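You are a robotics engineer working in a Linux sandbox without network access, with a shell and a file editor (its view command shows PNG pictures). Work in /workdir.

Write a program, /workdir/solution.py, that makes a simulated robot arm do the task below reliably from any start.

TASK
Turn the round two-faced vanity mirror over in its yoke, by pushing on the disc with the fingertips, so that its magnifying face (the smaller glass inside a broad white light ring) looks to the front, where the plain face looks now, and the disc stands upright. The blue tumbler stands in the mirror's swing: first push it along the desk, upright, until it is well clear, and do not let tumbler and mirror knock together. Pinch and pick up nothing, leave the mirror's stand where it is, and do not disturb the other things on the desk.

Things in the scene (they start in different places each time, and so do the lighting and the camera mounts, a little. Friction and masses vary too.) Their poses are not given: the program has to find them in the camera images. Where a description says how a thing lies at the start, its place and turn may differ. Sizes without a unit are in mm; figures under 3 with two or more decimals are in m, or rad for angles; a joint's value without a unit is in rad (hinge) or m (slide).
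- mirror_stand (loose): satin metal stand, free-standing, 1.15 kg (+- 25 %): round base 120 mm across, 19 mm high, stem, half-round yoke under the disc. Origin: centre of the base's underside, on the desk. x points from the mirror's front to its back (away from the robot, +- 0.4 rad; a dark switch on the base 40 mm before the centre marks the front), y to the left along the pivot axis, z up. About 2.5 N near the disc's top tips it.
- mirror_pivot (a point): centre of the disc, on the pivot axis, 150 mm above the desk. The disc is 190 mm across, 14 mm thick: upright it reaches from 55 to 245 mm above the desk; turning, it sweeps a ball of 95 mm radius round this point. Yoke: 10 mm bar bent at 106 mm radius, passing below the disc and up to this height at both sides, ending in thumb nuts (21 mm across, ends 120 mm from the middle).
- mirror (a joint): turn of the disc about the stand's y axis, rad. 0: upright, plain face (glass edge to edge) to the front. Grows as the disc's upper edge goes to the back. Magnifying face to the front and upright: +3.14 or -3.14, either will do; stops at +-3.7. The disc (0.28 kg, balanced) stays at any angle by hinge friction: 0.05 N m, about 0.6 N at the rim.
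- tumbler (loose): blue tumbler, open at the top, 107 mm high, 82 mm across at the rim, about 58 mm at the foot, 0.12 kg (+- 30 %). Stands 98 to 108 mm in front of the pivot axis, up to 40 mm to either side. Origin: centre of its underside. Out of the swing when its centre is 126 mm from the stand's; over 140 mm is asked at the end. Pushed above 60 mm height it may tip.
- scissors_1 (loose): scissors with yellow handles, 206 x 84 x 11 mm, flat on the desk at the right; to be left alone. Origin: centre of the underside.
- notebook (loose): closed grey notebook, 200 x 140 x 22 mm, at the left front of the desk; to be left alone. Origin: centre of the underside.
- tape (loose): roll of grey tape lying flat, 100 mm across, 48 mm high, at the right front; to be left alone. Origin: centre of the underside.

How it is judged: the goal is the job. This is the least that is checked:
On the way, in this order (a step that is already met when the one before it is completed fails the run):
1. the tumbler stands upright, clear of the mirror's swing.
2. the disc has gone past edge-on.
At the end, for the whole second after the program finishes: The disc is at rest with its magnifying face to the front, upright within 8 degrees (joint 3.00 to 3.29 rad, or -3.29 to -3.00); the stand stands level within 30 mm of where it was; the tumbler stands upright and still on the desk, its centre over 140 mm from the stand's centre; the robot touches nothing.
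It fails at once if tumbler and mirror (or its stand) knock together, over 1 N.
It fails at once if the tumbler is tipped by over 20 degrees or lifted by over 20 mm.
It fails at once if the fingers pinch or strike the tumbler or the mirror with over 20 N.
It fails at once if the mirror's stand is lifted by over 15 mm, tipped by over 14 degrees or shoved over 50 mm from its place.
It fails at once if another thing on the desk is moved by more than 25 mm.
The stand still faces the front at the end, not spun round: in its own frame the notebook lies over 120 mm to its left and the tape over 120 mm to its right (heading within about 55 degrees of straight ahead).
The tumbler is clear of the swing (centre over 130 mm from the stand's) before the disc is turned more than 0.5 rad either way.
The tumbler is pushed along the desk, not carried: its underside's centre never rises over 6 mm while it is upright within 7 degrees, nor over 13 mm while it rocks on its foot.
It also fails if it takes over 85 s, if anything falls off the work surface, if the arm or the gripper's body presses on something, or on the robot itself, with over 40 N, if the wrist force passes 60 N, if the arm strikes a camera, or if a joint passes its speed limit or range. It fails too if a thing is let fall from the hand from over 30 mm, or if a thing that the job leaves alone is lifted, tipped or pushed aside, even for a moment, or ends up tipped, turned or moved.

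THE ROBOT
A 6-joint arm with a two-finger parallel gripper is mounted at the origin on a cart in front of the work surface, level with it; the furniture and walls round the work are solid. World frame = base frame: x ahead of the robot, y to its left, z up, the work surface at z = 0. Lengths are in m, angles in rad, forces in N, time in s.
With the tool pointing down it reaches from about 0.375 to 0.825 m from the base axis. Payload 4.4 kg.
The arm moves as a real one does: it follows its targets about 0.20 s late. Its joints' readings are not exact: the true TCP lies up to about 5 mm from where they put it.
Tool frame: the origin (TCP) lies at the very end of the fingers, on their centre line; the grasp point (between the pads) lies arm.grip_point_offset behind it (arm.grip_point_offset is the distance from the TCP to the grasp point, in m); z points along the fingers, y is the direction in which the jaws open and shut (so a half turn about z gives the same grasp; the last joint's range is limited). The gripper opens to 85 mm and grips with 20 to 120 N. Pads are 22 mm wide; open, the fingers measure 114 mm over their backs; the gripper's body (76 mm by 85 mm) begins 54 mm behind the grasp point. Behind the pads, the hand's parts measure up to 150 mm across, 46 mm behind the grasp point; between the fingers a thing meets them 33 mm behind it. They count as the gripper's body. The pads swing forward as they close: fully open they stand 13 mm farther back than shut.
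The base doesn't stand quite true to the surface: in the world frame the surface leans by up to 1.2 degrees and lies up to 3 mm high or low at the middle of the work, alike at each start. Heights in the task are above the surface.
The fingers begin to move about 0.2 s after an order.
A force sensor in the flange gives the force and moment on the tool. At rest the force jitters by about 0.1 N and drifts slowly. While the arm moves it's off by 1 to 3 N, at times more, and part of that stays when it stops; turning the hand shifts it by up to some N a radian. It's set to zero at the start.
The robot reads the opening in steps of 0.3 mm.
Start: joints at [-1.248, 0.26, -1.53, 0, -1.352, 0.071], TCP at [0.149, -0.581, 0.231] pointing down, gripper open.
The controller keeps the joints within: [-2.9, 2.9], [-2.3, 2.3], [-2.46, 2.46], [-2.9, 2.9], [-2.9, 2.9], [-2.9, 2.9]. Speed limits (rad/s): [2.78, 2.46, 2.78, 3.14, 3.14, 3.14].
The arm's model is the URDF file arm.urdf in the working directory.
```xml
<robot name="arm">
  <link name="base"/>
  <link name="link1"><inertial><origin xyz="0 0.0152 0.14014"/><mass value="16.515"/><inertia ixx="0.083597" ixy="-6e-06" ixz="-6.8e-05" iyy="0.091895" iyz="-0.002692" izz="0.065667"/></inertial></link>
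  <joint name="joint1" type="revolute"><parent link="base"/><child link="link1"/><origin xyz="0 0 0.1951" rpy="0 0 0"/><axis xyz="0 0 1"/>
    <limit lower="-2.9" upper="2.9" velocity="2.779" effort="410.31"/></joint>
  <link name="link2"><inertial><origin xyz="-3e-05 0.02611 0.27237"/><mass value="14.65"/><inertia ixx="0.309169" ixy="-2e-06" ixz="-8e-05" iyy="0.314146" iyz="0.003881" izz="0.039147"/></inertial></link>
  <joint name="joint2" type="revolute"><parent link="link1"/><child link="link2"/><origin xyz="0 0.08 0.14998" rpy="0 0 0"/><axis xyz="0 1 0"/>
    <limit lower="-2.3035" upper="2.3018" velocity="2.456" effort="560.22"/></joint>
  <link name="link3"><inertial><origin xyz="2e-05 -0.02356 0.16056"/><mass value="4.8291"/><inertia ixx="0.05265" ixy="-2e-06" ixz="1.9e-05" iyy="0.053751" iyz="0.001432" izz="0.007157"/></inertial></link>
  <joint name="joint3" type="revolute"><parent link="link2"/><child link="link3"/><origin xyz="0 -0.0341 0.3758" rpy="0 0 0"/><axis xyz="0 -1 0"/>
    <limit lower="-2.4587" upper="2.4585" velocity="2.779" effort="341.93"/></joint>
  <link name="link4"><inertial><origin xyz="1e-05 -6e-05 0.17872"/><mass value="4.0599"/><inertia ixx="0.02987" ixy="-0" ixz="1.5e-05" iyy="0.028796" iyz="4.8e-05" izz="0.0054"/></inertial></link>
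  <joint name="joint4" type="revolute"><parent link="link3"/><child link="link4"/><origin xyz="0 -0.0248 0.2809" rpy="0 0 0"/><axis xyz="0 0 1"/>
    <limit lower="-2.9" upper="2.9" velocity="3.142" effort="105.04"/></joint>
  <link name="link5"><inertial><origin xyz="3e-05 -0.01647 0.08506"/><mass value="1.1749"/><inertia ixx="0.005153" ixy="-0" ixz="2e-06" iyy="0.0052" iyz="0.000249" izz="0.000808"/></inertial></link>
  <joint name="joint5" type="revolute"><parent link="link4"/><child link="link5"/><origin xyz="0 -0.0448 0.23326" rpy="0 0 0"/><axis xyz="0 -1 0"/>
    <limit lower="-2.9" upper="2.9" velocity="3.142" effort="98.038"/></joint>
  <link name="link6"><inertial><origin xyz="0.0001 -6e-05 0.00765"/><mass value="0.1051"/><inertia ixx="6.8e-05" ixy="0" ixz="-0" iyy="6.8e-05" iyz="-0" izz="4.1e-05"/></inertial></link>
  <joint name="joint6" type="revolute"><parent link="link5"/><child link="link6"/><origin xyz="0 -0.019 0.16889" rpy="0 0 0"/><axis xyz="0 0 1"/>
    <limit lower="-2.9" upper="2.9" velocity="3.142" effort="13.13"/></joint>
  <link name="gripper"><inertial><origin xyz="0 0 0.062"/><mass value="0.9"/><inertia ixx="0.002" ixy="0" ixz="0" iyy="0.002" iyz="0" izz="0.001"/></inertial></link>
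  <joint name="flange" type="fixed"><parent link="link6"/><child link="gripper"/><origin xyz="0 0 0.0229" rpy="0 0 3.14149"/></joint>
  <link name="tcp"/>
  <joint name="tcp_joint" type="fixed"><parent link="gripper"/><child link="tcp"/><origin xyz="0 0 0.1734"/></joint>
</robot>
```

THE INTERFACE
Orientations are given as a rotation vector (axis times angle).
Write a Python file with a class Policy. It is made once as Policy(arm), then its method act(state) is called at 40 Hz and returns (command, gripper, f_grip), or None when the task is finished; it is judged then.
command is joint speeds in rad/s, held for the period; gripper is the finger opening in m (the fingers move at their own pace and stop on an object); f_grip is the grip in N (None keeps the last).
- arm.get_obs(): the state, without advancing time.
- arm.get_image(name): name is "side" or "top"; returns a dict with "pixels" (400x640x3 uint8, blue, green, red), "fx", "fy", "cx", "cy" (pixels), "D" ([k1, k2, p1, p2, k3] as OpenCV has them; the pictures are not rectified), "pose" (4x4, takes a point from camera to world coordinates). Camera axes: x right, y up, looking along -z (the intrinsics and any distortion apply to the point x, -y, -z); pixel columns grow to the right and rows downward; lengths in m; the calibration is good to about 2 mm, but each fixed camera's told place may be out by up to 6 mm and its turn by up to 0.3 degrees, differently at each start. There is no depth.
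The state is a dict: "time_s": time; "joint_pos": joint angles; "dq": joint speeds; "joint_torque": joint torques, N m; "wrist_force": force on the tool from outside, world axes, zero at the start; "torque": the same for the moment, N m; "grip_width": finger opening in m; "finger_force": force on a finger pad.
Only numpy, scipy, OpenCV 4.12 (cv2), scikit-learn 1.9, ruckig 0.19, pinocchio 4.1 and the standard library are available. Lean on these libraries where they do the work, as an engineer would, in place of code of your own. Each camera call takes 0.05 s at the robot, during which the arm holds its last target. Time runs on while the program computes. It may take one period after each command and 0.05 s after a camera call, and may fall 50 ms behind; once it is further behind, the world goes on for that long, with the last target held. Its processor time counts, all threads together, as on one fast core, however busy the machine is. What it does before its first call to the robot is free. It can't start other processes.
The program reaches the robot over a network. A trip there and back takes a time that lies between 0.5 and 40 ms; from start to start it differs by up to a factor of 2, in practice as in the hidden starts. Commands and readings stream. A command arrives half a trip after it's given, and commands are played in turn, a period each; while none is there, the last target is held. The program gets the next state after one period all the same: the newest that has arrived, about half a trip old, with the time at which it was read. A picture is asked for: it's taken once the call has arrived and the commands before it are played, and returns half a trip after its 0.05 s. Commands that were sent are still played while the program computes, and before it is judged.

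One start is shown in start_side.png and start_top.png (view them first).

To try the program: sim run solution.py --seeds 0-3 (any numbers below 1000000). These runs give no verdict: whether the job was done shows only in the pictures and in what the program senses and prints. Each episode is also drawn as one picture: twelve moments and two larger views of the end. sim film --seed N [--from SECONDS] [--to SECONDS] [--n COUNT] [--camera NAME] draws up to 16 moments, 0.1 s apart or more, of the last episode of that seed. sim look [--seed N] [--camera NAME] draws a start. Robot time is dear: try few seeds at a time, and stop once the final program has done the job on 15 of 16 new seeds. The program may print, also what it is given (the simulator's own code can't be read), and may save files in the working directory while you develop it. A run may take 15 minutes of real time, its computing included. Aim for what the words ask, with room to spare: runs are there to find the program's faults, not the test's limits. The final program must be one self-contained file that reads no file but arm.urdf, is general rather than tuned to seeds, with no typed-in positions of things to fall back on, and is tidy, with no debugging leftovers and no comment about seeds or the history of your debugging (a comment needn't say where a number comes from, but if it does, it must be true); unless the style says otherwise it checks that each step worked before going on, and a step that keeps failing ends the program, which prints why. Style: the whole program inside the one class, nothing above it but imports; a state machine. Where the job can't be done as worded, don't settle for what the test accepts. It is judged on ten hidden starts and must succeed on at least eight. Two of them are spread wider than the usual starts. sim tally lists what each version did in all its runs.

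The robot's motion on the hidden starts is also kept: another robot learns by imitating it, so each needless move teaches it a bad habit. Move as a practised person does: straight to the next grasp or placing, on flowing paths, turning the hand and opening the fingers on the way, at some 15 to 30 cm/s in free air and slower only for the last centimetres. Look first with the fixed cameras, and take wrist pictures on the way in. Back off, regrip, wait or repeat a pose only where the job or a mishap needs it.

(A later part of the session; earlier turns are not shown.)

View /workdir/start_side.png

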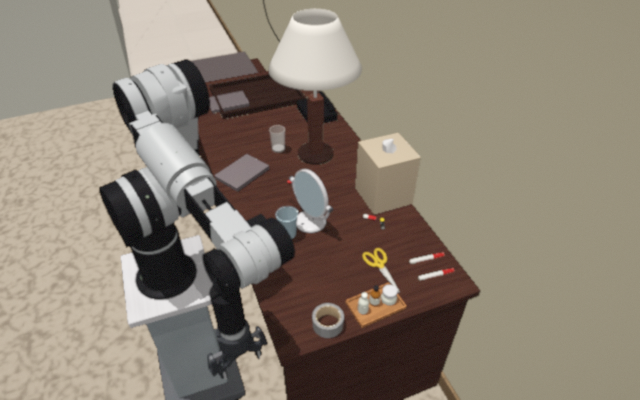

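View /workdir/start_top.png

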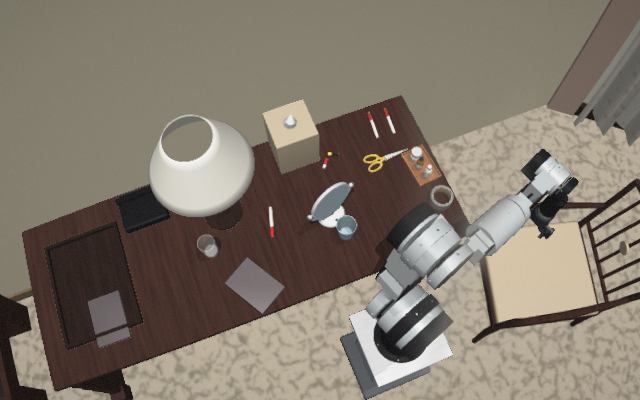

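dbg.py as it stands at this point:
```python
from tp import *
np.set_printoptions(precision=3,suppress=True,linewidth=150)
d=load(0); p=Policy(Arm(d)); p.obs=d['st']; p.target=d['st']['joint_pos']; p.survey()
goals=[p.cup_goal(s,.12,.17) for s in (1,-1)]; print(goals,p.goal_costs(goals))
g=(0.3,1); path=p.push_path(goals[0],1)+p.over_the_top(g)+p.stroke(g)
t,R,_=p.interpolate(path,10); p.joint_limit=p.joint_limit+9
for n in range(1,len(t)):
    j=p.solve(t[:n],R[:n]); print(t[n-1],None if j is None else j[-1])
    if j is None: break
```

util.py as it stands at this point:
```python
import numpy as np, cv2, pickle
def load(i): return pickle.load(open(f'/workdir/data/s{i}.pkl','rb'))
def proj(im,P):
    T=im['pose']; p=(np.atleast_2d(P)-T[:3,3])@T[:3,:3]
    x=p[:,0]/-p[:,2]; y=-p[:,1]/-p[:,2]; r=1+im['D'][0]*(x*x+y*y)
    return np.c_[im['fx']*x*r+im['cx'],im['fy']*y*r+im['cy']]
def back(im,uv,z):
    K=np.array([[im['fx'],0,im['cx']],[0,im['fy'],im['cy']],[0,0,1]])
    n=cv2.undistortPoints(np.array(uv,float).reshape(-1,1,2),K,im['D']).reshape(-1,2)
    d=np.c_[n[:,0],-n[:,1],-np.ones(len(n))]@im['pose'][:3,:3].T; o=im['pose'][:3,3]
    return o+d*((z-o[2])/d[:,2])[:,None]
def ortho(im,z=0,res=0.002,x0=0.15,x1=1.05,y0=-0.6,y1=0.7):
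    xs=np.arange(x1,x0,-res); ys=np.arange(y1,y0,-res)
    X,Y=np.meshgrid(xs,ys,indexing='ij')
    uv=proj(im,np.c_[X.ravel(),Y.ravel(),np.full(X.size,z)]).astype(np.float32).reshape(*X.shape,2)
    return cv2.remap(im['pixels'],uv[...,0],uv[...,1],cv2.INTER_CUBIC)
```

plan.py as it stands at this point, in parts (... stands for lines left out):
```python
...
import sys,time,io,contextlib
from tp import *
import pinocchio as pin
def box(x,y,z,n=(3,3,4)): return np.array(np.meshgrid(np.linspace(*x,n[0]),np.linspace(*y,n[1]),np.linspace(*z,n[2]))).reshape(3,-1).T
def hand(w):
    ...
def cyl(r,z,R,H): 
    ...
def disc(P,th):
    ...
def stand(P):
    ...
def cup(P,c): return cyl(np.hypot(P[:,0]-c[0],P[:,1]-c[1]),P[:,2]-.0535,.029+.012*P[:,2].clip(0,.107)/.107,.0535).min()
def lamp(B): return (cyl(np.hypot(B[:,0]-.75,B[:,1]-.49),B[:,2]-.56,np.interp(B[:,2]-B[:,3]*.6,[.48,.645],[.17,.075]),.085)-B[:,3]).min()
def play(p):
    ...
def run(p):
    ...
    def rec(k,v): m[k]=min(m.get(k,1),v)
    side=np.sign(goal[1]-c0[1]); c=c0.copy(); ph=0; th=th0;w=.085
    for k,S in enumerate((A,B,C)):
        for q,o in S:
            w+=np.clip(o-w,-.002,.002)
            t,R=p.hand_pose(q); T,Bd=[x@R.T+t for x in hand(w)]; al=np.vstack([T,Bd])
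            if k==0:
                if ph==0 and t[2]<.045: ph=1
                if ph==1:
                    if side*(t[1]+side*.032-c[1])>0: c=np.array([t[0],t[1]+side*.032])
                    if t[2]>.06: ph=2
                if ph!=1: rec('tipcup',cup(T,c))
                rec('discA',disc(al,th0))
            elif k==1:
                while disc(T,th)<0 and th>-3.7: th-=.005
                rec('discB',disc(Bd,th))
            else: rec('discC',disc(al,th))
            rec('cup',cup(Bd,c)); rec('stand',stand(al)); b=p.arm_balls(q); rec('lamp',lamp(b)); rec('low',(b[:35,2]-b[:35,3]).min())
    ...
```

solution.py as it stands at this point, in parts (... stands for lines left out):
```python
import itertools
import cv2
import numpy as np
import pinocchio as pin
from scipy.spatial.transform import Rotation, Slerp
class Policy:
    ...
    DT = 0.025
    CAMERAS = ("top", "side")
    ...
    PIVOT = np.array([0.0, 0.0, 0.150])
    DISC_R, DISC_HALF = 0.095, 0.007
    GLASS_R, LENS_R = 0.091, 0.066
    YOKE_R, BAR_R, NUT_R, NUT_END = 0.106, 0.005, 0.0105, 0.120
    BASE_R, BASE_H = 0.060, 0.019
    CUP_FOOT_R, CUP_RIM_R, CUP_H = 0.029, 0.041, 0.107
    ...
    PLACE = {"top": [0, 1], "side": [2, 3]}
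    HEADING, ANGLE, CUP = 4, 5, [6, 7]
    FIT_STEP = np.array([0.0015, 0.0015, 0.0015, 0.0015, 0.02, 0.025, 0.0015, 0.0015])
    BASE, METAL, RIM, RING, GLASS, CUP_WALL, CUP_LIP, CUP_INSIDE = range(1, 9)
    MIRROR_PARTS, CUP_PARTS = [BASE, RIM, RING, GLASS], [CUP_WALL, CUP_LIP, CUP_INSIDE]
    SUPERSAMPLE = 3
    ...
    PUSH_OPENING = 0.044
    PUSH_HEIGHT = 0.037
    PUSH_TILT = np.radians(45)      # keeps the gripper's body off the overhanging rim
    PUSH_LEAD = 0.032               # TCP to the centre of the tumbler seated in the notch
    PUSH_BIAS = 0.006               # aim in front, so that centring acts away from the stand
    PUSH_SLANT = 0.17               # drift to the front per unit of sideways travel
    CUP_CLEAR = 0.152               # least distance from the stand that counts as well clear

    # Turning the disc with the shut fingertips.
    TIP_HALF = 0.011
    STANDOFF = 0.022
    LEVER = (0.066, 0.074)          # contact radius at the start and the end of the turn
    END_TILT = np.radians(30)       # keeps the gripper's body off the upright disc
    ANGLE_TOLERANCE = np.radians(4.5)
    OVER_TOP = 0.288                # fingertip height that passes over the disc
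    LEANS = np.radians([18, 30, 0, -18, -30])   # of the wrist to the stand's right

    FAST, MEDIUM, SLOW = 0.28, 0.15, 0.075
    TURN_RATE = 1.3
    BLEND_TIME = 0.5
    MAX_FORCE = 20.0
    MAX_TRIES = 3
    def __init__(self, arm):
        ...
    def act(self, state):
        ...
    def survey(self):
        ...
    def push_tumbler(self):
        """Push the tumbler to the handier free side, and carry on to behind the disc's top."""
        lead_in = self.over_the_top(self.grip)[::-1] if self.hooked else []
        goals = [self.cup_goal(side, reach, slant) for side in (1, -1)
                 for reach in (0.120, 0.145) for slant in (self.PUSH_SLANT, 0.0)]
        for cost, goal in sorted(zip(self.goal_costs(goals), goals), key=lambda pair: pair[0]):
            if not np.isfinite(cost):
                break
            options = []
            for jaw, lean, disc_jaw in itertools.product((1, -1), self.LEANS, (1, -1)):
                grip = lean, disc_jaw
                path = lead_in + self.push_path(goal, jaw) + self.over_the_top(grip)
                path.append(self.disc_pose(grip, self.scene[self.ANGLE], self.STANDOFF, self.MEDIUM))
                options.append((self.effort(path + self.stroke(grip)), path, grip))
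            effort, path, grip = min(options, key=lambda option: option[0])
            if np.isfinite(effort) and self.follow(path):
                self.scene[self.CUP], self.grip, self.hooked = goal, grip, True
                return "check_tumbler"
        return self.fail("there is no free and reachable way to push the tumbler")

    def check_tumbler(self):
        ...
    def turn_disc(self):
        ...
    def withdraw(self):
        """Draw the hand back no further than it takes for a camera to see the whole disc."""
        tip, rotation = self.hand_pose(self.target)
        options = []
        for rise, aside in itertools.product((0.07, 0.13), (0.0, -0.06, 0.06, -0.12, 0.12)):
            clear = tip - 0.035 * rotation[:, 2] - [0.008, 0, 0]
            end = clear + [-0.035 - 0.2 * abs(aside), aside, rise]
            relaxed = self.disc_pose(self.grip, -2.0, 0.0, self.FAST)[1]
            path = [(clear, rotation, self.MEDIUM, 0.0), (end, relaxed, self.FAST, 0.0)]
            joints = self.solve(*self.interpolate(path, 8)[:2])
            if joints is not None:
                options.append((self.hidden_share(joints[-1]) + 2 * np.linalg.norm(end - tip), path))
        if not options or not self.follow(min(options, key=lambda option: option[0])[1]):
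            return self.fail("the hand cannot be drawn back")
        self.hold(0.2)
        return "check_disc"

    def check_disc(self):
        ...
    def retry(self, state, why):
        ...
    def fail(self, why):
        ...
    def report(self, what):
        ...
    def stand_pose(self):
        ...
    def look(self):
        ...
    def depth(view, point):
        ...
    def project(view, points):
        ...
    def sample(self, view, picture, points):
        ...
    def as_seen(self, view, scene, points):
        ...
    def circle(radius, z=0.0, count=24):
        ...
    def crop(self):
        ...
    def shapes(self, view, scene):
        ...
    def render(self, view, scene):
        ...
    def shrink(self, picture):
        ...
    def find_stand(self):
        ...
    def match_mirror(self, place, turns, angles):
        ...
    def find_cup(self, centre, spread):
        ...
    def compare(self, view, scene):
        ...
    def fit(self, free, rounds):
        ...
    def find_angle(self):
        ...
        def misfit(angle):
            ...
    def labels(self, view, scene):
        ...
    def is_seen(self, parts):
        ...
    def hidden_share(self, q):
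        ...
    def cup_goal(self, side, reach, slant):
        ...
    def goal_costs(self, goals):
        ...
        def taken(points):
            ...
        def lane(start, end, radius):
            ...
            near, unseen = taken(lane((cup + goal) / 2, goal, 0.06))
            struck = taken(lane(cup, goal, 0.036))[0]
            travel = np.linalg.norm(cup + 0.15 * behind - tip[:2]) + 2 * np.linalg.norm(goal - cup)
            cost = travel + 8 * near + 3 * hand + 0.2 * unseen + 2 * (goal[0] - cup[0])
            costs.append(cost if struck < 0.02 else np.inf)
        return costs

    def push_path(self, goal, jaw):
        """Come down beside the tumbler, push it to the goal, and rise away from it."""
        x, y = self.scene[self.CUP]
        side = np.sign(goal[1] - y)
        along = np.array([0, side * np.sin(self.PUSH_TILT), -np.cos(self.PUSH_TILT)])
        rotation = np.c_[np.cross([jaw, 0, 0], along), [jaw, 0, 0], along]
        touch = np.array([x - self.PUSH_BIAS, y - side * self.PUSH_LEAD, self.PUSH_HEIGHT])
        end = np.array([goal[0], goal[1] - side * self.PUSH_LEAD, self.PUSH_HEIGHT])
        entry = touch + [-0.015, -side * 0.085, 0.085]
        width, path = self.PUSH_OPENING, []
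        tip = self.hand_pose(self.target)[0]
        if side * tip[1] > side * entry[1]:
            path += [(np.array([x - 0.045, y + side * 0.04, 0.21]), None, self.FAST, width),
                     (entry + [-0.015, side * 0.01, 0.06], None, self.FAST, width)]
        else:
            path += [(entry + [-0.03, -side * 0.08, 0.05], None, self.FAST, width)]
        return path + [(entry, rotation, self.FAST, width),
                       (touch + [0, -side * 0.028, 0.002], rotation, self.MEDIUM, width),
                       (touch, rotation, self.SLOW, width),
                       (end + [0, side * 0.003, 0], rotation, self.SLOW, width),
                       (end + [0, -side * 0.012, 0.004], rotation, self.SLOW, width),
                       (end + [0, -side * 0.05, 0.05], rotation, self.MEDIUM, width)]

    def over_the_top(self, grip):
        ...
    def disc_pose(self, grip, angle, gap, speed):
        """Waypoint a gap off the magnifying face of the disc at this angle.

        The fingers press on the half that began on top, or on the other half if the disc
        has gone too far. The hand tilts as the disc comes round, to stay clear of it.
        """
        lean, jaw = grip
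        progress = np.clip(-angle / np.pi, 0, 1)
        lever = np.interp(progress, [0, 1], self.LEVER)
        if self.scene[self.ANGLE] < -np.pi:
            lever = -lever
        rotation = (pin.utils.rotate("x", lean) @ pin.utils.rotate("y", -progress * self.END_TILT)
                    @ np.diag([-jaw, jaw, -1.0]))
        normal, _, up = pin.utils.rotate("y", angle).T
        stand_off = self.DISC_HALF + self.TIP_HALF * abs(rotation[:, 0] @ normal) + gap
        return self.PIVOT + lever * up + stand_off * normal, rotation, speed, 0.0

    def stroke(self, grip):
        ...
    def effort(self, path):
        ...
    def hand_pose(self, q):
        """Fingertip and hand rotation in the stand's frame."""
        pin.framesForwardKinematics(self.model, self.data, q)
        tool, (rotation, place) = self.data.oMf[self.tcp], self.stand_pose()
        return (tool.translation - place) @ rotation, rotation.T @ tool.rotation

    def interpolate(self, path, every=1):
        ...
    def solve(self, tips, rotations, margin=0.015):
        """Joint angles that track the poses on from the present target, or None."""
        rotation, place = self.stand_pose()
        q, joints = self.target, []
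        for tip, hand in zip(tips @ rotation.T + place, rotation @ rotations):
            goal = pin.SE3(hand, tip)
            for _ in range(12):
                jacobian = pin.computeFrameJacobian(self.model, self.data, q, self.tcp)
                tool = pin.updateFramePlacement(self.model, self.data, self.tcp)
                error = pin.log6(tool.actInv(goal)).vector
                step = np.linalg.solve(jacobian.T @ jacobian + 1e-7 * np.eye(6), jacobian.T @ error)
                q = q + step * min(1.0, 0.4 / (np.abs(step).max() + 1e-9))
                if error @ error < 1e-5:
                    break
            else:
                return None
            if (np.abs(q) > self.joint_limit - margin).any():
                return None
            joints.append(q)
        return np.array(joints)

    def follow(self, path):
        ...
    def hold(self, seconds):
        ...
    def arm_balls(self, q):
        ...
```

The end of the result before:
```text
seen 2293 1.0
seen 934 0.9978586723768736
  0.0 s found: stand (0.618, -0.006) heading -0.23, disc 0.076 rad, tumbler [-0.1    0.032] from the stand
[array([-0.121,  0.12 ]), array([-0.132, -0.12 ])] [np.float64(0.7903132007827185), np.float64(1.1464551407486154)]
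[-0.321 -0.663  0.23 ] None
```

```bash
cd /workdir; cat >> dbg.py <<'E'
import pinocchio as pin
q=p.target+0.1
J=pin.computeFrameJacobian(p.model,p.data,q,p.tcp); print(J); print(pin.updateFramePlacement(p.model,p.data,p.tcp)); pin.framesForwardKinematics(p.model,p.data,q); print(p.data.oMf[p.tcp])
E
python dbg.py
```

```text
seen 2293 1.0
seen 934 0.9978586723768736
  0.0 s found: stand (0.618, -0.006) heading -0.23, disc 0.076 rad, tumbler [-0.1    0.032] from the stand
[array([-0.121,  0.12 ]), array([-0.132, -0.12 ])] [np.float64(0.7903132007827185), np.float64(1.1464551407486154)]
[-0.321 -0.663  0.23 ] None
[[-0.127 -0.179  0.511 -0.079  0.36   0.   ]
 [-0.654  0.1   -0.152 -0.338 -0.062  0.   ]
 [ 0.064  0.65  -0.484  0.061 -0.     0.   ]
 [ 0.079 -0.2    0.2    0.936  0.17   0.   ]
 [-0.113 -0.975  0.975 -0.162  0.985  0.   ]
 [-0.99   0.095 -0.095  0.314  0.     1.   ]]
  R =
    0.249141    -0.968467 -0.000260505
   -0.968467    -0.249141   0.00102283
 -0.00105548 -2.53787e-06    -0.999999
  p =  0.149396 -0.580771  0.230727

  R =
  0.218129  -0.967557   0.127485
 -0.972699   -0.22615 -0.0520822
 0.0792232  -0.112643  -0.990472
  p =  0.267721 -0.613553  0.216513
```

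```bash
cd /workdir; python - <<'E'
s=open('solution.py').read()
s=s.replace('''                tool = pin.updateFramePlacement(self.model, self.data, self.tcp)
                error = pin.log6(tool.actInv(goal)).vector
''','''                pin.framesForwardKinematics(self.model, self.data, q)
                error = pin.log6(self.data.oMf[self.tcp].actInv(goal)).vector
''')
open('solution.py','w').write(s)
E
export OMP_NUM_THREADS=1; python plan.py real; python plan.py 60
```

```text
0 [ 0.62 -0.01 -0.23  0.08  0.03] side +1 lean  18 T 7.4 3.1 1.4 th -3.14 v 1.22 q5 0.36 q3 -2.24 hid 0.05 cpu 0.09 0.02 cup 12 discA 16 discB 11 discC 0 lamp 308 low 246 stand 15 tipcup 18
1 [ 0.56  0.23  0.93  0.05 -0.01] side +1 lean  30 T 8.6 3.1 1.2 th -3.15 v 1.05 q5 1.18 q3 -1.70 hid 0.03 cpu 0.08 0.01 cup 12 discA 14 discB 7 discC 0 lamp 38 low 242 stand 24 tipcup 19
2 [ 0.56  0.07  0.07 -0.07  0.02] side +1 lean  30 T 7.6 3.0 1.4 th -3.14 v 1.15 q5 0.72 q3 -2.25 hid 0.07 cpu 0.08 0.01 cup 12 discA 18 discB 8 discC 0 lamp 265 low 245 stand 17 tipcup 18
3 [ 0.66 -0.12 -0.14  0.15 -0.01] side +1 lean   0 T 7.7 3.2 1.4 th -3.14 v 1.09 q5 0.36 q3 -2.12 hid 0.08 cpu 0.09 0.01 cup 12 discA 14 discB 13 discC 0 lamp 262 low 245 stand 25 tipcup 18
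4 [ 0.62 -0.09 -0.47  0.23 -0.01] side +1 lean   0 T 7.8 3.2 1.5 th -3.15 v 0.85 q5 0.43 q3 -2.22 hid 0.03 cpu 0.08 0.01 cup 12 discA 11 discB 11 discC 0 lamp 182 low 246 stand 21 tipcup 18
5 [ 0.67 -0.05 -0.21 -0.19 -0.01] side +1 lean  18 T 7.8 3.0 1.2 th -3.14 v 1.18 q5 0.43 q3 -2.05 hid 0.12 cpu 0.08 0.01 cup 12 discA 21 discB 13 discC 0 lamp 311 low 246 stand 26 tipcup 18
6 [ 0.59 -0.13  0.02  0.12  0.01] side +1 lean   0 T 7.3 3.2 1.4 th -3.14 v 1.02 q5 0.42 q3 -2.25 hid 0.08 cpu 0.08 0.01 cup 12 discA 16 discB 13 discC 0 lamp 300 low 244 stand 16 tipcup 18
7 [ 0.61 -0.05 -0.78  0.19  0.03] side +1 lean   0 T 7.7 3.2 1.4 th -3.15 v 1.18 q5 0.67 q3 -2.35 hid 0.02 cpu 0.07 0.01 cup 12 discA 13 discB 12 discC 0 lamp 164 low 247 stand 19 tipcup 18
8 [ 0.52  0.03 -0.25 -0.15 -0.01] side +1 lean -18 T 7.9 3.0 1.4 th -3.14 v 0.89 q5 0.75 q3 -2.39 hid 0.00 cpu 0.08 0.01 cup 12 discA 21 discB 13 discC 0 lamp 116 low 245 stand 18 tipcup 18
9 [ 0.7  -0.15 -0.02 -0.21  0.03] side +1 lean   0 T 7.2 3.0 1.4 th -3.14 v 0.96 q5 0.44 q3 -1.97 hid 0.12 cpu 0.08 0.01 cup 12 discA 22 discB 13 discC 0 lamp 291 low 245 stand 16 tipcup 18
10 [ 0.55  0.07 -0.06  0.   -0.03] side +1 lean  30 T 8.1 3.1 1.2 th -3.14 v 1.05 q5 0.61 q3 -2.34 hid 0.05 cpu 0.09 0.01 cup 12 discA 16 discB 7 discC 0 lamp 275 low 244 stand 24 tipcup 19
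11 [ 0.55 -0.01 -0.55  0.19  0.03] side +1 lean   0 T 7.7 3.2 1.5 th -3.14 v 0.98 q5 0.58 q3 -2.35 hid 0.00 cpu 0.08 0.01 cup 12 discA 13 discB 12 discC 0 lamp 188 low 246 stand 23 tipcup 18
12 [ 0.64  0.06 -0.54  0.24 -0.02] side +1 lean   0 T 8.5 3.2 1.4 th -3.15 v 1.08 q5 0.63 q3 -2.19 hid 0.05 cpu 0.09 0.01 cup 12 discA 10 discB 10 discC 0 lamp 138 low 247 stand 26 tipcup 19
13 [ 0.72  0.09 -0.01  0.26  0.04] side +1 lean  30 T 7.8 3.2 1.4 th -3.14 v 1.02 q5 0.62 q3 -1.90 hid 0.07 cpu 0.09 0.01 cup 12 discA 6 discB 3 discC 0 lamp 228 low 246 stand 21 tipcup 18
0 [ 0.65 -0.07 -0.89 -0.32  0.04] side +1 lean   0 T 7.6 2.9 1.4 th -3.14 v 1.26 q5 0.61 q3 -2.29 hid 0.05 cpu 0.07 0.01 cup 12 discA 13 discB 13 discC 0 lamp 170 low 248 stand 14 tipcup 18
1 [ 0.64  0.14  0.29  0.29 -0.04] side +1 lean  30 T 8.8 3.3 1.2 th -3.14 v 0.95 q5 0.81 q3 -1.93 hid 0.10 cpu 0.07 0.01 cup 12 discA 5 discB 2 discC 0 lamp 170 low 245 stand 24 tipcup 18
2 [ 0.7  -0.18  0.13 -0.21  0.  ] side +1 lean   0 T 7.6 3.0 1.5 th -3.14 v 1.20 q5 0.56 q3 -1.83 hid 0.08 cpu 0.08 0.01 cup 12 discA 22 discB 13 discC 0 lamp 364 low 244 stand 17 tipcup 19
3 [ 0.56 -0.   -0.8  -0.25  0.01] side -1 lean   0 T 9.1 3.0 1.4 th -3.14 v 1.21 q5 0.74 q3 -2.23 hid 0.00 cpu 0.22 0.01 cup 12 discA 22 discB 13 discC 0 lamp -48 low 211 stand 21 tipcup 18
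4 [ 0.64 -0.02  0.81  0.32  0.01] side +1 lean  18 T 8.4 3.3 1.2 th -3.14 v 1.92 q5 1.18 q3 -1.65 hid 0.03 cpu 0.08 0.01 cup 12 discA 6 discB 5 discC 0 lamp 227 low 241 stand 17 tipcup 18
5 [ 0.66 -0.02 -0.65  0.15 -0.02] side +1 lean   0 T 8.2 3.2 1.4 th -3.14 v 1.06 q5 0.62 q3 -2.14 hid 0.05 cpu 0.09 0.01 cup 12 discA 15 discB 13 discC 0 lamp 131 low 247 stand 23 tipcup 18
6 [ 0.61  0.22  1.08 -0.09 -0.02] side +1 lean  30 T 9.4 3.0 1.2 th -3.14 v 1.95 q5 1.33 q3 -1.79 hid 0.05 cpu 0.20 0.01 cup 12 discA 19 discB 9 discC 0 lamp 28 low 241 stand 22 tipcup 18
7 [ 0.63 -0.04 -0.25  0.26  0.01] side +1 lean  18 T 7.6 3.2 1.4 th -3.14 v 1.18 q5 0.40 q3 -2.18 hid 0.05 cpu 0.09 0.02 cup 12 discA 8 discB 7 discC 0 lamp 325 low 246 stand 21 tipcup 19
8 [ 0.5   0.19  0.85 -0.17 -0.04] side +1 lean  30 T 8.8 3.0 1.2 th -3.14 v 1.04 q5 1.14 q3 -1.92 hid 0.03 cpu 0.08 0.01 cup 12 discA 21 discB 9 discC 0 lamp 123 low 242 stand 23 tipcup 19
9 [ 0.57 -0.13 -0.31  0.2  -0.04] side +1 lean -18 T 7.9 3.2 1.4 th -3.14 v 1.05 q5 0.56 q3 -2.36 hid 0.03 cpu 0.08 0.01 cup 12 discA 11 discB 9 discC 0 lamp 196 low 244 stand 26 tipcup 19
10 [ 0.59 -0.11 -0.88  0.05  0.02] side +1 lean   0 T 7.7 3.1 1.4 th -3.14 v 1.15 q5 0.67 q3 -2.35 hid 0.05 cpu 0.07 0.01 cup 12 discA 19 discB 13 discC 0 lamp 230 low 247 stand 20 tipcup 18
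11 [ 0.53  0.24  0.2  -0.26  0.04] side +1 lean  30 T 7.8 2.9 1.2 th -3.15 v 1.07 q5 0.55 q3 -2.28 hid 0.05 cpu 0.08 0.01 cup 12 discA 20 discB 11 discC 0 lamp 151 low 245 stand 16 tipcup 18
12 [ 0.59  0.25  0.4  -0.05  0.04] side +1 lean  30 T 7.9 3.1 1.2 th -3.14 v 1.00 q5 0.75 q3 -2.00 hid 0.10 cpu 0.07 0.01 cup 12 discA 18 discB 8 discC 0 lamp 107 low 245 stand 16 tipcup 18
13 [ 0.73  0.02  0.46 -0.    0.03] side +1 lean  18 T 7.8 3.1 1.4 th -3.14 v 1.23 q5 0.92 q3 -1.59 hid 0.03 cpu 0.07 0.01 cup 12 discA 19 discB 13 discC 0 lamp 260 low 244 stand 17 tipcup 19
14 [0.59 0.15 0.6  0.29 0.02] side +1 lean  30 T 8.0 3.3 1.2 th -3.14 v 0.98 q5 1.04 q3 -1.84 hid 0.03 cpu 0.07 0.01 cup 12 discA 5 discB 3 discC 0 lamp 154 low 243 stand 21 tipcup 19
15 [ 0.72  0.25 -0.49  0.24  0.04] side +1 lean  18 T 8.5 3.2 1.4 th -3.14 v 1.38 q5 0.41 q3 -2.13 hid 0.03 cpu 0.09 0.01 cup 12 discA 9 discB 7 discC 0 lamp 56 low 248 stand 13 tipcup 19
16 [ 0.52  0.26  1.12  0.21 -0.02] side +1 lean  30 T 9.4 3.2 1.2 th -3.14 v 1.27 q5 1.25 q3 -1.89 hid 0.05 cpu 0.19 0.01 cup 12 discA 8 discB 4 discC 0 lamp -29 low 241 stand 24 tipcup 18
17 [ 0.69  0.23 -0.07  0.03  0.04] side +1 lean  30 T 8.1 3.1 1.4 th -3.14 v 1.10 q5 0.36 q3 -2.01 hid 0.00 cpu 0.09 0.01 cup 12 discA 15 discB 7 discC 0 lamp 107 low 247 stand 17 tipcup 19
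18 [ 0.49  0.14  0.48 -0.31 -0.04] side +1 lean  30 T 8.4 2.9 1.4 th -3.15 v 0.99 q5 0.95 q3 -2.22 hid 0.07 cpu 0.07 0.01 cup 12 discA 20 discB 12 discC 0 lamp 243 low 243 stand 24 tipcup 19
19 [ 0.68  0.04  0.79 -0.29 -0.04] side -1 lean   0 T 8.2 2.9 1.4 th -3.15 v 1.70 q5 0.59 q3 -2.36 hid 0.03 cpu 0.08 0.01 cup 12 discA 15 discB 13 discC 0 lamp 151 low 168 stand 14 tipcup 19
20 [ 0.57  0.    0.8   0.04 -0.02] side +1 lean  18 T 8.7 3.1 1.2 th -3.14 v 1.45 q5 1.13 q3 -1.79 hid 0.03 cpu 0.11 0.01 cup 12 discA 17 discB 12 discC 0 lamp 231 low 240 stand 26 tipcup 18
21 [ 0.71 -0.09 -0.77 -0.14  0.  ] side +1 lean   0 T 7.9 3.0 1.4 th -3.14 v 1.04 q5 0.65 q3 -2.03 hid 0.05 cpu 0.09 0.01 cup 12 discA 22 discB 13 discC 0 lamp 111 low 247 stand 19 tipcup 18
22 [ 0.69  0.06 -0.27 -0.06  0.01] side +1 lean  30 T 7.9 3.1 1.4 th -3.14 v 1.11 q5 0.39 q3 -2.08 hid 0.00 cpu 0.09 0.01 cup 12 discA 18 discB 8 discC 0 lamp 257 low 247 stand 17 tipcup 18
23 [ 0.73 -0.03  0.05  0.06 -0.03] side +1 lean   0 T 8.4 3.1 1.4 th -3.14 v 1.02 q5 0.41 q3 -1.94 hid 0.10 cpu 0.08 0.01 cup 12 discA 18 discB 13 discC 0 lamp 196 low 246 stand 22 tipcup 19
24 [ 0.59  0.23 -0.41  0.21  0.03] side +1 lean  18 T 8.3 3.2 1.4 th -3.14 v 1.98 q5 0.33 q3 -2.38 hid 0.00 cpu 0.07 0.01 cup 12 discA 10 discB 8 discC 0 lamp 127 low 247 stand 18 tipcup 19
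25 [ 0.48 -0.03 -0.78  0.1   0.02] side -1 lean -18 T 9.0 3.2 1.4 th -3.14 v 1.02 q5 1.02 q3 -2.22 hid 0.00 cpu 0.22 0.01 cup 12 discA 15 discB 11 discC 0 lamp -22 low 214 stand 25 tipcup 19
26 [ 0.73 -0.14  0.43 -0.29 -0.01] side -1 lean -18 T 8.2 2.9 1.5 th -3.15 v 1.29 q5 0.32 q3 -2.15 hid 0.00 cpu 0.18 0.01 cup 12 discA 21 discB 13 discC 0 lamp 199 low 164 stand 21 tipcup 18
27 [ 0.61  0.26  0.87 -0.13  0.03] side +1 lean  30 T 8.2 3.0 1.2 th -3.15 v 1.07 q5 1.13 q3 -1.65 hid 0.03 cpu 0.07 0.01 cup 12 discA 20 discB 9 discC 0 lamp 34 low 243 stand 19 tipcup 18
28 [ 0.71  0.04 -0.21  0.33 -0.03] side +1 lean  30 T 8.4 3.3 1.4 th -3.14 v 1.04 q5 0.49 q3 -1.99 hid 0.00 cpu 0.09 0.01 cup 12 discA 4 discB 1 discC 0 lamp 280 low 246 stand 24 tipcup 17
29 [0.71 0.18 0.54 0.3  0.02] side +1 lean  18 T 8.4 3.3 1.2 th -3.14 v 1.05 q5 0.80 q3 -1.68 hid 0.07 cpu 0.07 0.01 cup 12 discA 6 discB 6 discC 0 lamp 73 low 245 stand 15 tipcup 18
30 [ 0.7  -0.08 -0.73  0.11 -0.03] side +1 lean   0 T 8.3 3.2 1.5 th -3.14 v 1.02 q5 0.63 q3 -2.01 hid 0.00 cpu 0.09 0.01 cup 12 discA 16 discB 13 discC 0 lamp 62 low 247 stand 23 tipcup 19
31 [0.58 0.23 0.48 0.05 0.  ] side +1 lean  30 T 8.3 3.1 1.2 th -3.14 v 0.98 q5 0.84 q3 -1.98 hid 0.08 cpu 0.07 0.01 cup 12 discA 14 discB 7 discC 0 lamp 111 low 244 stand 23 tipcup 19
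32 [ 0.62 -0.16  0.57  0.05  0.02] NOPLAN
33 [ 0.73  0.08 -0.2  -0.21 -0.03] side +1 lean  30 T 8.4 3.0 1.4 th -3.15 v 1.05 q5 0.45 q3 -1.94 hid 0.00 cpu 0.09 0.01 cup 12 discA 21 discB 10 discC 0 lamp 239 low 247 stand 23 tipcup 19
34 [ 0.63  0.08  0.92 -0.28  0.02] side +1 lean  30 T 8.3 2.9 1.2 th -3.14 v 1.54 q5 1.35 q3 -1.74 hid 0.03 cpu 0.08 0.01 cup 12 discA 20 discB 11 discC 0 lamp 211 low 241 stand 18 tipcup 18
35 [ 0.53 -0.02 -0.78  0.15 -0.01] side -1 lean   0 T 8.7 3.2 1.4 th -3.15 v 0.97 q5 0.72 q3 -2.34 hid 0.00 cpu 0.22 0.01 cup 12 discA 14 discB 13 discC 0 lamp -27 low 212 stand 23 tipcup 18
36 [ 0.71  0.02  0.73  0.18 -0.03] side -1 lean   0 T 8.4 3.2 1.4 th -3.14 v 1.60 q5 0.62 q3 -2.27 hid 0.03 cpu 0.07 0.01 cup 12 discA 13 discB 12 discC 0 lamp 115 low 166 stand 14 tipcup 19
37 [ 0.5  -0.17  0.3   0.09 -0.03] side +1 lean   0 T 7.5 3.1 1.4 th -3.15 v 1.19 q5 0.69 q3 -2.30 hid 0.08 cpu 0.10 0.01 cup 12 discA 17 discB 13 discC 0 lamp 358 low 241 stand 25 tipcup 19
38 [ 0.66 -0.05  0.28 -0.03  0.03] side +1 lean   0 T 7.5 3.1 1.5 th -3.15 v 1.09 q5 0.51 q3 -2.13 hid 0.05 cpu 0.07 0.01 cup 12 discA 22 discB 13 discC 0 lamp 219 low 244 stand 17 tipcup 19
39 [ 0.5   0.07 -0.37  0.2   0.04] side +1 lean -18 T 7.7 3.2 1.4 th -3.14 v 1.05 q5 0.86 q3 -2.36 hid 0.00 cpu 0.07 0.01 cup 12 discA 10 discB 8 discC 0 lamp 76 low 246 stand 17 tipcup 19
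40 [ 0.53  0.25  0.96 -0.01  0.01] side +1 lean  30 T 8.4 3.1 1.2 th -3.14 v 1.06 q5 1.15 q3 -1.78 hid 0.03 cpu 0.08 0.01 cup 12 discA 17 discB 8 discC 0 lamp 22 low 242 stand 17 tipcup 18
41 [ 0.65  0.23 -0.4   0.22 -0.02] side +1 lean  18 T 8.8 3.2 1.4 th -3.14 v 1.93 q5 0.32 q3 -2.23 hid 0.02 cpu 0.08 0.01 cup 12 discA 10 discB 8 discC 0 lamp 100 low 247 stand 24 tipcup 18
42 [ 0.74  0.17  0.2  -0.05 -0.04] side +1 lean  30 T 8.8 3.1 1.4 th -3.15 v 1.12 q5 0.73 q3 -1.72 hid 0.13 cpu 0.09 0.01 cup 12 discA 18 discB 8 discC 0 lamp 152 low 246 stand 23 tipcup 18
43 [ 0.66  0.17  0.76 -0.12 -0.02] side -1 lean  30 T 8.9 3.0 1.2 th -3.14 v 1.48 q5 0.78 q3 -2.25 hid 0.03 cpu 0.11 0.01 cup 9 discA 20 discB 9 discC 0 lamp 41 low 168 stand 15 tipcup 18
44 [ 0.57 -0.    0.06 -0.26 -0.04] side +1 lean  18 T 8.1 3.0 1.4 th -3.15 v 1.01 q5 0.62 q3 -2.21 hid 0.02 cpu 0.08 0.01 cup 12 discA 21 discB 13 discC 0 lamp 321 low 244 stand 26 tipcup 18
45 [ 0.67  0.2  -0.32  0.13  0.04] side +1 lean  18 T 8.1 3.2 1.2 th -3.15 v 1.77 q5 0.25 q3 -2.13 hid 0.07 cpu 0.09 0.01 cup 12 discA 13 discB 10 discC 0 lamp 119 low 248 stand 14 tipcup 19
46 [ 0.7  -0.    0.81  0.31  0.02] NOPLAN
47 [0.72 0.02 0.65 0.13 0.02] side -1 lean   0 T 9.2 3.2 1.4 th -3.14 v 1.44 q5 0.68 q3 -2.20 hid 0.03 cpu 0.23 0.01 cup 12 discA 15 discB 13 discC 0 lamp 106 low 166 stand 26 tipcup 17
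48 [ 0.63 -0.16 -0.43 -0.28 -0.01] side +1 lean -30 T 7.7 2.9 1.4 th -3.15 v 0.93 q5 0.83 q3 -2.06 hid 0.02 cpu 0.08 0.01 cup 12 discA 12 discB 11 discC 0 lamp 144 low 218 stand 22 tipcup 19
49 [ 0.59  0.08 -0.51  0.29  0.03] side +1 lean   0 T 7.9 3.3 1.4 th -3.14 v 1.16 q5 0.63 q3 -2.30 hid 0.03 cpu 0.06 0.01 cup 12 discA 9 discB 9 discC 0 lamp 144 low 247 stand 16 tipcup 18
50 [ 0.71  0.07 -0.68  0.14  0.03] side +1 lean  18 T 8.1 3.2 1.4 th -3.15 v 1.49 q5 0.35 q3 -2.17 hid 0.03 cpu 0.09 0.01 cup 12 discA 13 discB 10 discC 0 lamp 135 low 248 stand 17 tipcup 19
51 [ 0.62  0.18  1.13 -0.1  -0.01] NOPLAN
52 [ 0.68  0.01  0.16 -0.25 -0.02] side +1 lean  18 T 8.1 3.0 1.4 th -3.15 v 0.95 q5 0.68 q3 -1.91 hid 0.10 cpu 0.08 0.01 cup 12 discA 21 discB 13 discC 0 lamp 288 low 245 stand 22 tipcup 18
53 [ 0.53  0.21  0.48 -0.01 -0.04] side +1 lean  30 T 8.6 3.1 1.4 th -3.15 v 0.99 q5 0.86 q3 -2.14 hid 0.07 cpu 0.07 0.01 cup 12 discA 16 discB 8 discC 0 lamp 147 low 244 stand 23 tipcup 18
54 [ 0.66 -0.05 -0.62  0.12 -0.02] side +1 lean   0 T 8.1 3.2 1.4 th -3.14 v 0.99 q5 0.58 q3 -2.07 hid 0.05 cpu 0.09 0.01 cup 12 discA 16 discB 13 discC 0 lamp 147 low 247 stand 24 tipcup 19
55 [ 0.73 -0.11 -0.12 -0.31  0.03] side +1 lean   0 T 7.3 2.9 1.4 th -3.14 v 1.06 q5 0.40 q3 -1.94 hid 0.10 cpu 0.08 0.01 cup 12 discA 16 discB 13 discC 0 lamp 222 low 246 stand 20 tipcup 18
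56 [ 0.69  0.06 -0.38  0.04  0.02] side +1 lean  30 T 7.9 3.1 1.4 th -3.14 v 1.20 q5 0.27 q3 -2.15 hid 0.02 cpu 0.08 0.01 cup 12 discA 15 discB 7 discC 0 lamp 260 low 247 stand 22 tipcup 19
57 [ 0.67  0.1   0.34 -0.28  0.01] side +1 lean  30 T 8.0 2.9 1.4 th -3.15 v 1.00 q5 0.91 q3 -1.82 hid 0.07 cpu 0.07 0.01 cup 12 discA 20 discB 11 discC 0 lamp 215 low 245 stand 22 tipcup 17
58 [ 0.58  0.27  1.15 -0.23  0.02] side +1 lean  30 T 8.9 3.0 1.2 th -3.14 v 1.44 q5 1.31 q3 -1.88 hid 0.05 cpu 0.07 0.01 cup 12 discA 20 discB 10 discC 0 lamp -8 low 242 stand 18 tipcup 19
59 [ 0.52 -0.05  0.26  0.26 -0.02] side +1 lean   0 T 7.8 3.3 1.4 th -3.15 v 1.25 q5 0.52 q3 -2.42 hid 0.07 cpu 0.07 0.01 cup 12 discA 10 discB 9 discC 0 lamp 244 low 242 stand 26 tipcup 19
```

```bash
cd /workdir; python - <<'E'
s=open('solution.py').read()
s=s.replace('STANDOFF = 0.022','STANDOFF = 0.025').replace('LEVER = (0.066, 0.074)          # contact radius at the start and the end of the turn','LEVER = 0.072                   # radius at which the fingertips press')
s=s.replace('''        progress = np.clip(-angle / np.pi, 0, 1)
        lever = np.interp(progress, [0, 1], self.LEVER)
        if self.scene[self.ANGLE] < -np.pi:
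            lever = -lever
        rotation = (pin.utils.rotate("x", lean) @ pin.utils.rotate("y", -progress * self.END_TILT)
                    @ np.diag([-jaw, jaw, -1.0]))
''','''        lever = -self.LEVER if self.scene[self.ANGLE] < -np.pi else self.LEVER
        tilt = np.interp(angle, [-np.pi, 0.0, 0.5], [-self.END_TILT, 0.0, 0.2])
        rotation = pin.utils.rotate("x", lean) @ pin.utils.rotate("y", tilt) @ np.diag([-jaw, jaw, -1.0])
''')
s=s.replace('''            options = []
            for jaw, lean, disc_jaw in itertools.product((1, -1), self.LEANS, (1, -1)):
                grip = lean, disc_jaw
                path = lead_in + self.push_path(goal, jaw) + self.over_the_top(grip)
''','''            options = []
            for jaw, roll, lean, disc_jaw in itertools.product((1, -1), (0.0, 0.35), self.LEANS, (1, -1)):
                grip = lean, disc_jaw
                path = lead_in + self.push_path(goal, jaw, roll) + self.over_the_top(grip)
''').replace("options.append((self.effort(path + self.stroke(grip)), path, grip))","options.append((self.effort(path + self.stroke(grip)) + 3 * roll, path, grip))")
s=s.replace('def push_path(self, goal, jaw)','def push_path(self, goal, jaw, roll)').replace('''rotation = np.c_[np.cross([jaw, 0, 0], along), [jaw, 0, 0], along]''','''rotation = pin.utils.rotate("y", -roll) @ np.c_[np.cross([jaw, 0, 0], along), [jaw, 0, 0], along]''')
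s=s.replace('[-0.015, -side * 0.085, 0.085]','[-0.015, -side * 0.06, 0.07]').replace('[-0.03, -side * 0.08, 0.05]','[-0.03, -side * 0.06, 0.06]').replace('(entry + [-0.015, side * 0.01, 0.06]','(entry + [-0.02, 0, 0.07]')
open('solution.py','w').write(s)
s=open('plan.py').read()
s=s.replace("rec('lamp',lamp(b));","rec('lamp%d'%(ph+k),lamp(b));")
open('plan.py','w').write(s)
E
export OMP_NUM_THREADS=1; python plan.py real | cut -c1-220; python plan.py 60 > o.txt; grep -E 'NO|side -1|lamp. (-|[0-9][0-9]? )' o.txt
python - <<'E'
from util import *
d=load(0);o=[]
for n,w in (('top',np.s_[90:250,120:280]),('side',np.s_[0:160,230:390])):
    im=d[n][0]; p=cv2.resize(im['pixels'],None,fx=4,fy=4)
    t=np.linspace(0,6.28,60)
    for r,z in ((.17,.48),(.075,.645)):
        cv2.polylines(p,[(proj(im,np.c_[.75+r*np.cos(t),.49+r*np.sin(t),0*t+z])*4+1.5).astype(np.int32)],True,(0,0,255))
    o.append(p[w[0].start*4:w[0].stop*4,w[1].start*4:w[1].stop*4])
cv2.imwrite('pics/l.png',np.hstack(o))
E
```

View /workdir/pics/l.png

```text
0 [ 0.62 -0.01 -0.23  0.08  0.03] side +1 lean  18 T 7.3 3.2 1.4 th -3.14 v 1.22 q5 0.37 q3 -2.24 hid 0.05 cpu 0.14 0.01 cup 12 discA 23 discB 13 discC 0 lamp0 510 lamp1 400 lamp2 316 lamp3 308 lamp4 308 low 246 stand 15
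1 [ 0.56  0.23  0.93  0.05 -0.01] side +1 lean  30 T 8.4 3.2 1.2 th -3.15 v 1.05 q5 1.18 q3 -1.70 hid 0.03 cpu 0.12 0.01 cup 12 discA 21 discB 12 discC 0 lamp0 238 lamp1 184 lamp2 32 lamp3 32 lamp4 227 low 242 stand 24 t
2 [ 0.56  0.07  0.07 -0.07  0.02] side +1 lean  30 T 7.5 3.1 1.4 th -3.14 v 1.14 q5 0.72 q3 -2.24 hid 0.07 cpu 0.14 0.01 cup 12 discA 24 discB 13 discC 0 lamp0 468 lamp1 357 lamp2 265 lamp3 286 lamp4 353 low 245 stand 17
3 [ 0.66 -0.12 -0.14  0.15 -0.01] side +1 lean   0 T 7.5 3.3 1.4 th -3.14 v 1.09 q5 0.37 q3 -2.11 hid 0.08 cpu 0.14 0.01 cup 12 discA 22 discB 13 discC 0 lamp0 492 lamp1 483 lamp2 300 lamp3 288 lamp4 262 low 245 stand 25
4 [ 0.62 -0.09 -0.47  0.23 -0.01] side +1 lean   0 T 7.7 3.3 1.5 th -3.15 v 0.93 q5 0.44 q3 -2.22 hid 0.03 cpu 0.14 0.01 cup 12 discA 20 discB 13 discC 0 lamp0 518 lamp1 457 lamp2 305 lamp3 242 lamp4 181 low 246 stand 21
5 [ 0.67 -0.05 -0.21 -0.19 -0.01] side +1 lean  18 T 7.7 3.0 1.2 th -3.14 v 1.18 q5 0.43 q3 -2.04 hid 0.12 cpu 0.14 0.01 cup 12 discA 24 discB 13 discC 0 lamp0 491 lamp1 418 lamp2 339 lamp3 312 lamp4 313 low 246 stand 27
6 [ 0.59 -0.13  0.02  0.12  0.01] side +1 lean   0 T 7.2 3.3 1.4 th -3.14 v 1.02 q5 0.42 q3 -2.25 hid 0.08 cpu 0.12 0.01 cup 12 discA 23 discB 13 discC 0 lamp0 497 lamp1 493 lamp2 299 lamp3 299 lamp4 339 low 244 stand 16
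7 [ 0.61 -0.05 -0.78  0.19  0.03] side +1 lean   0 T 7.6 3.3 1.4 th -3.15 v 1.14 q5 0.67 q3 -2.34 hid 0.02 cpu 0.10 0.01 cup 12 discA 21 discB 13 discC 0 lamp0 508 lamp1 388 lamp2 284 lamp3 194 lamp4 164 low 247 stand 19
8 [ 0.52  0.03 -0.25 -0.15 -0.01] side +1 lean -18 T 7.8 3.1 1.4 th -3.14 v 0.89 q5 0.75 q3 -2.39 hid 0.00 cpu 0.11 0.01 cup 12 discA 24 discB 13 discC 0 lamp0 524 lamp1 412 lamp2 118 lamp3 118 lamp4 231 low 245 stand 18
9 [ 0.7  -0.15 -0.02 -0.21  0.03] side +1 lean   0 T 7.1 3.0 1.4 th -3.14 v 0.96 q5 0.44 q3 -1.97 hid 0.12 cpu 0.13 0.01 cup 12 discA 23 discB 13 discC 0 lamp0 451 lamp1 446 lamp2 330 lamp3 320 lamp4 292 low 245 stand 16
10 [ 0.55  0.07 -0.06  0.   -0.03] side +1 lean  30 T 8.0 3.2 1.2 th -3.14 v 1.05 q5 0.61 q3 -2.34 hid 0.05 cpu 0.14 0.01 cup 12 discA 22 discB 13 discC 0 lamp0 514 lamp1 368 lamp2 274 lamp3 296 lamp4 384 low 244 stand 2
11 [ 0.55 -0.01 -0.55  0.19  0.03] side +1 lean   0 T 7.6 3.3 1.5 th -3.14 v 0.96 q5 0.59 q3 -2.35 hid 0.00 cpu 0.09 0.01 cup 12 discA 21 discB 13 discC 0 lamp0 523 lamp1 398 lamp2 236 lamp3 230 lamp4 189 low 246 stand 2
12 [ 0.64  0.06 -0.54  0.24 -0.02] side +1 lean   0 T 8.4 3.4 1.4 th -3.15 v 1.06 q5 0.63 q3 -2.20 hid 0.05 cpu 0.12 0.01 cup 12 discA 19 discB 13 discC 0 lamp0 477 lamp1 302 lamp2 162 lamp3 141 lamp4 139 low 247 stand 2
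13 [ 0.72  0.09 -0.01  0.26  0.04] side +1 lean  30 T 7.8 3.4 1.4 th -3.14 v 1.35 q5 0.62 q3 -1.90 hid 0.07 cpu 0.14 0.01 cup 12 discA 17 discB 11 discC 0 lamp0 402 lamp1 296 lamp2 228 lamp3 256 lamp4 295 low 246 stand 2
3 [ 0.56 -0.   -0.8  -0.25  0.01] side -1 lean   0 T 8.9 3.0 1.4 th -3.14 v 1.11 q5 0.75 q3 -2.23 hid 0.00 cpu 0.37 0.01 cup 12 discA 23 discB 13 discC 0 lamp0 -44 lamp1 99 lamp2 19 lamp3 205 lamp4 184 low 211 stand 21 tipcup 18
6 [ 0.61  0.22  1.08 -0.09 -0.02] side +1 lean  30 T 9.0 3.1 1.2 th -3.14 v 1.59 q5 1.33 q3 -1.79 hid 0.05 cpu 0.35 0.01 cup 12 discA 24 discB 13 discC 0 lamp0 189 lamp1 167 lamp2 29 lamp3 29 lamp4 207 low 241 stand 22 tipcup 18
15 [ 0.72  0.25 -0.49  0.24  0.04] side +1 lean  18 T 8.4 3.4 1.4 th -3.14 v 1.37 q5 0.41 q3 -2.12 hid 0.03 cpu 0.13 0.01 cup 12 discA 12 discB 13 discC 0 lamp0 200 lamp1 105 lamp2 77 lamp3 61 lamp4 66 low 248 stand 13 tipcup 18
16 [ 0.52  0.26  1.12  0.21 -0.02] side +1 lean  30 T 9.2 3.3 1.2 th -3.14 v 1.16 q5 1.25 q3 -1.89 hid 0.05 cpu 0.32 0.01 cup 12 discA 18 discB 11 discC 0 lamp0 156 lamp1 145 lamp2 -61 lamp3 -61 lamp4 182 low 241 stand 24 tipcup 18
19 [ 0.68  0.04  0.79 -0.29 -0.04] side -1 lean   0 T 8.0 3.0 1.4 th -3.15 v 1.70 q5 0.59 q3 -2.35 hid 0.03 cpu 0.10 0.01 cup 12 discA 15 discB 13 discC 0 lamp0 255 lamp1 309 lamp2 152 lamp3 153 lamp4 291 low 168 stand 14 tipcup 19
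25 [ 0.48 -0.03 -0.78  0.1   0.02] side -1 lean -18 T 8.8 3.2 1.4 th -3.14 v 1.01 q5 1.02 q3 -2.22 hid 0.00 cpu 0.37 0.01 cup 12 discA 23 discB 13 discC 0 lamp0 -10 lamp1 124 lamp2 73 lamp3 173 lamp4 155 low 214 stand 25 tipcup 19
27 [ 0.61  0.26  0.87 -0.13  0.03] side +1 lean  30 T 8.0 3.1 1.2 th -3.15 v 1.07 q5 1.14 q3 -1.69 hid 0.03 cpu 0.12 0.01 cup 12 discA 24 discB 13 discC 0 lamp0 192 lamp1 147 lamp2 36 lamp3 36 lamp4 186 low 243 stand 19 tipcup 19
29 [0.71 0.18 0.54 0.3  0.02] side +1 lean   0 T 8.2 3.4 1.5 th -3.14 v 1.23 q5 0.50 q3 -1.93 hid 0.03 cpu 0.11 0.01 cup 12 discA 10 discB 13 discC 0 lamp0 306 lamp1 215 lamp2 -64 lamp3 -64 lamp4 138 low 245 stand 15 tipcup 18
35 [ 0.53 -0.02 -0.78  0.15 -0.01] side -1 lean   0 T 8.5 3.3 1.4 th -3.15 v 0.91 q5 0.72 q3 -2.34 hid 0.00 cpu 0.38 0.01 cup 12 discA 22 discB 13 discC 0 lamp0 -18 lamp1 121 lamp2 47 lamp3 241 lamp4 225 low 212 stand 23 tipcup 19
36 [ 0.71  0.02  0.73  0.18 -0.03] side -1 lean   0 T 8.2 3.3 1.4 th -3.14 v 1.58 q5 0.62 q3 -2.26 hid 0.03 cpu 0.10 0.01 cup 12 discA 18 discB 13 discC 0 lamp0 240 lamp1 286 lamp2 95 lamp3 95 lamp4 294 low 166 stand 14 tipcup 18
39 [ 0.5   0.07 -0.37  0.2   0.04] side +1 lean -18 T 7.5 3.3 1.4 th -3.14 v 1.03 q5 0.86 q3 -2.38 hid 0.00 cpu 0.09 0.01 cup 12 discA 20 discB 13 discC 0 lamp0 475 lamp1 375 lamp2 65 lamp3 65 lamp4 195 low 246 stand 17 tipcup 18
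40 [ 0.53  0.25  0.96 -0.01  0.01] side +1 lean  30 T 8.2 3.2 1.2 th -3.14 v 1.06 q5 1.15 q3 -1.78 hid 0.03 cpu 0.12 0.01 cup 12 discA 22 discB 13 discC 0 lamp0 194 lamp1 159 lamp2 23 lamp3 23 lamp4 208 low 242 stand 17 tipcup 17
46 [ 0.7  -0.    0.81  0.31  0.02] side +1 lean   0 T 8.2 3.4 1.4 th -3.14 v 1.69 q5 0.84 q3 -1.69 hid 0.03 cpu 0.11 0.01 cup 11 discA 17 discB 13 discC 0 lamp0 348 lamp1 346 lamp2 84 lamp3 84 lamp4 329 low 228 stand 27 tipcup 16
51 [ 0.62  0.18  1.13 -0.1  -0.01] side +1 lean  30 T 8.8 3.1 1.2 th -3.14 v 1.61 q5 1.35 q3 -1.73 hid 0.05 cpu 0.31 0.01 cup 11 discA 24 discB 13 discC 0 lamp0 282 lamp1 280 lamp2 55 lamp3 55 lamp4 235 low 227 stand 24 tipcup 15
58 [ 0.58  0.27  1.15 -0.23  0.02] side +1 lean  30 T 8.7 3.0 1.2 th -3.14 v 1.29 q5 1.31 q3 -1.88 hid 0.05 cpu 0.13 0.01 cup 12 discA 23 discB 13 discC 0 lamp0 123 lamp1 118 lamp2 -6 lamp3 -6 lamp4 155 low 242 stand 18 tipcup 18
```

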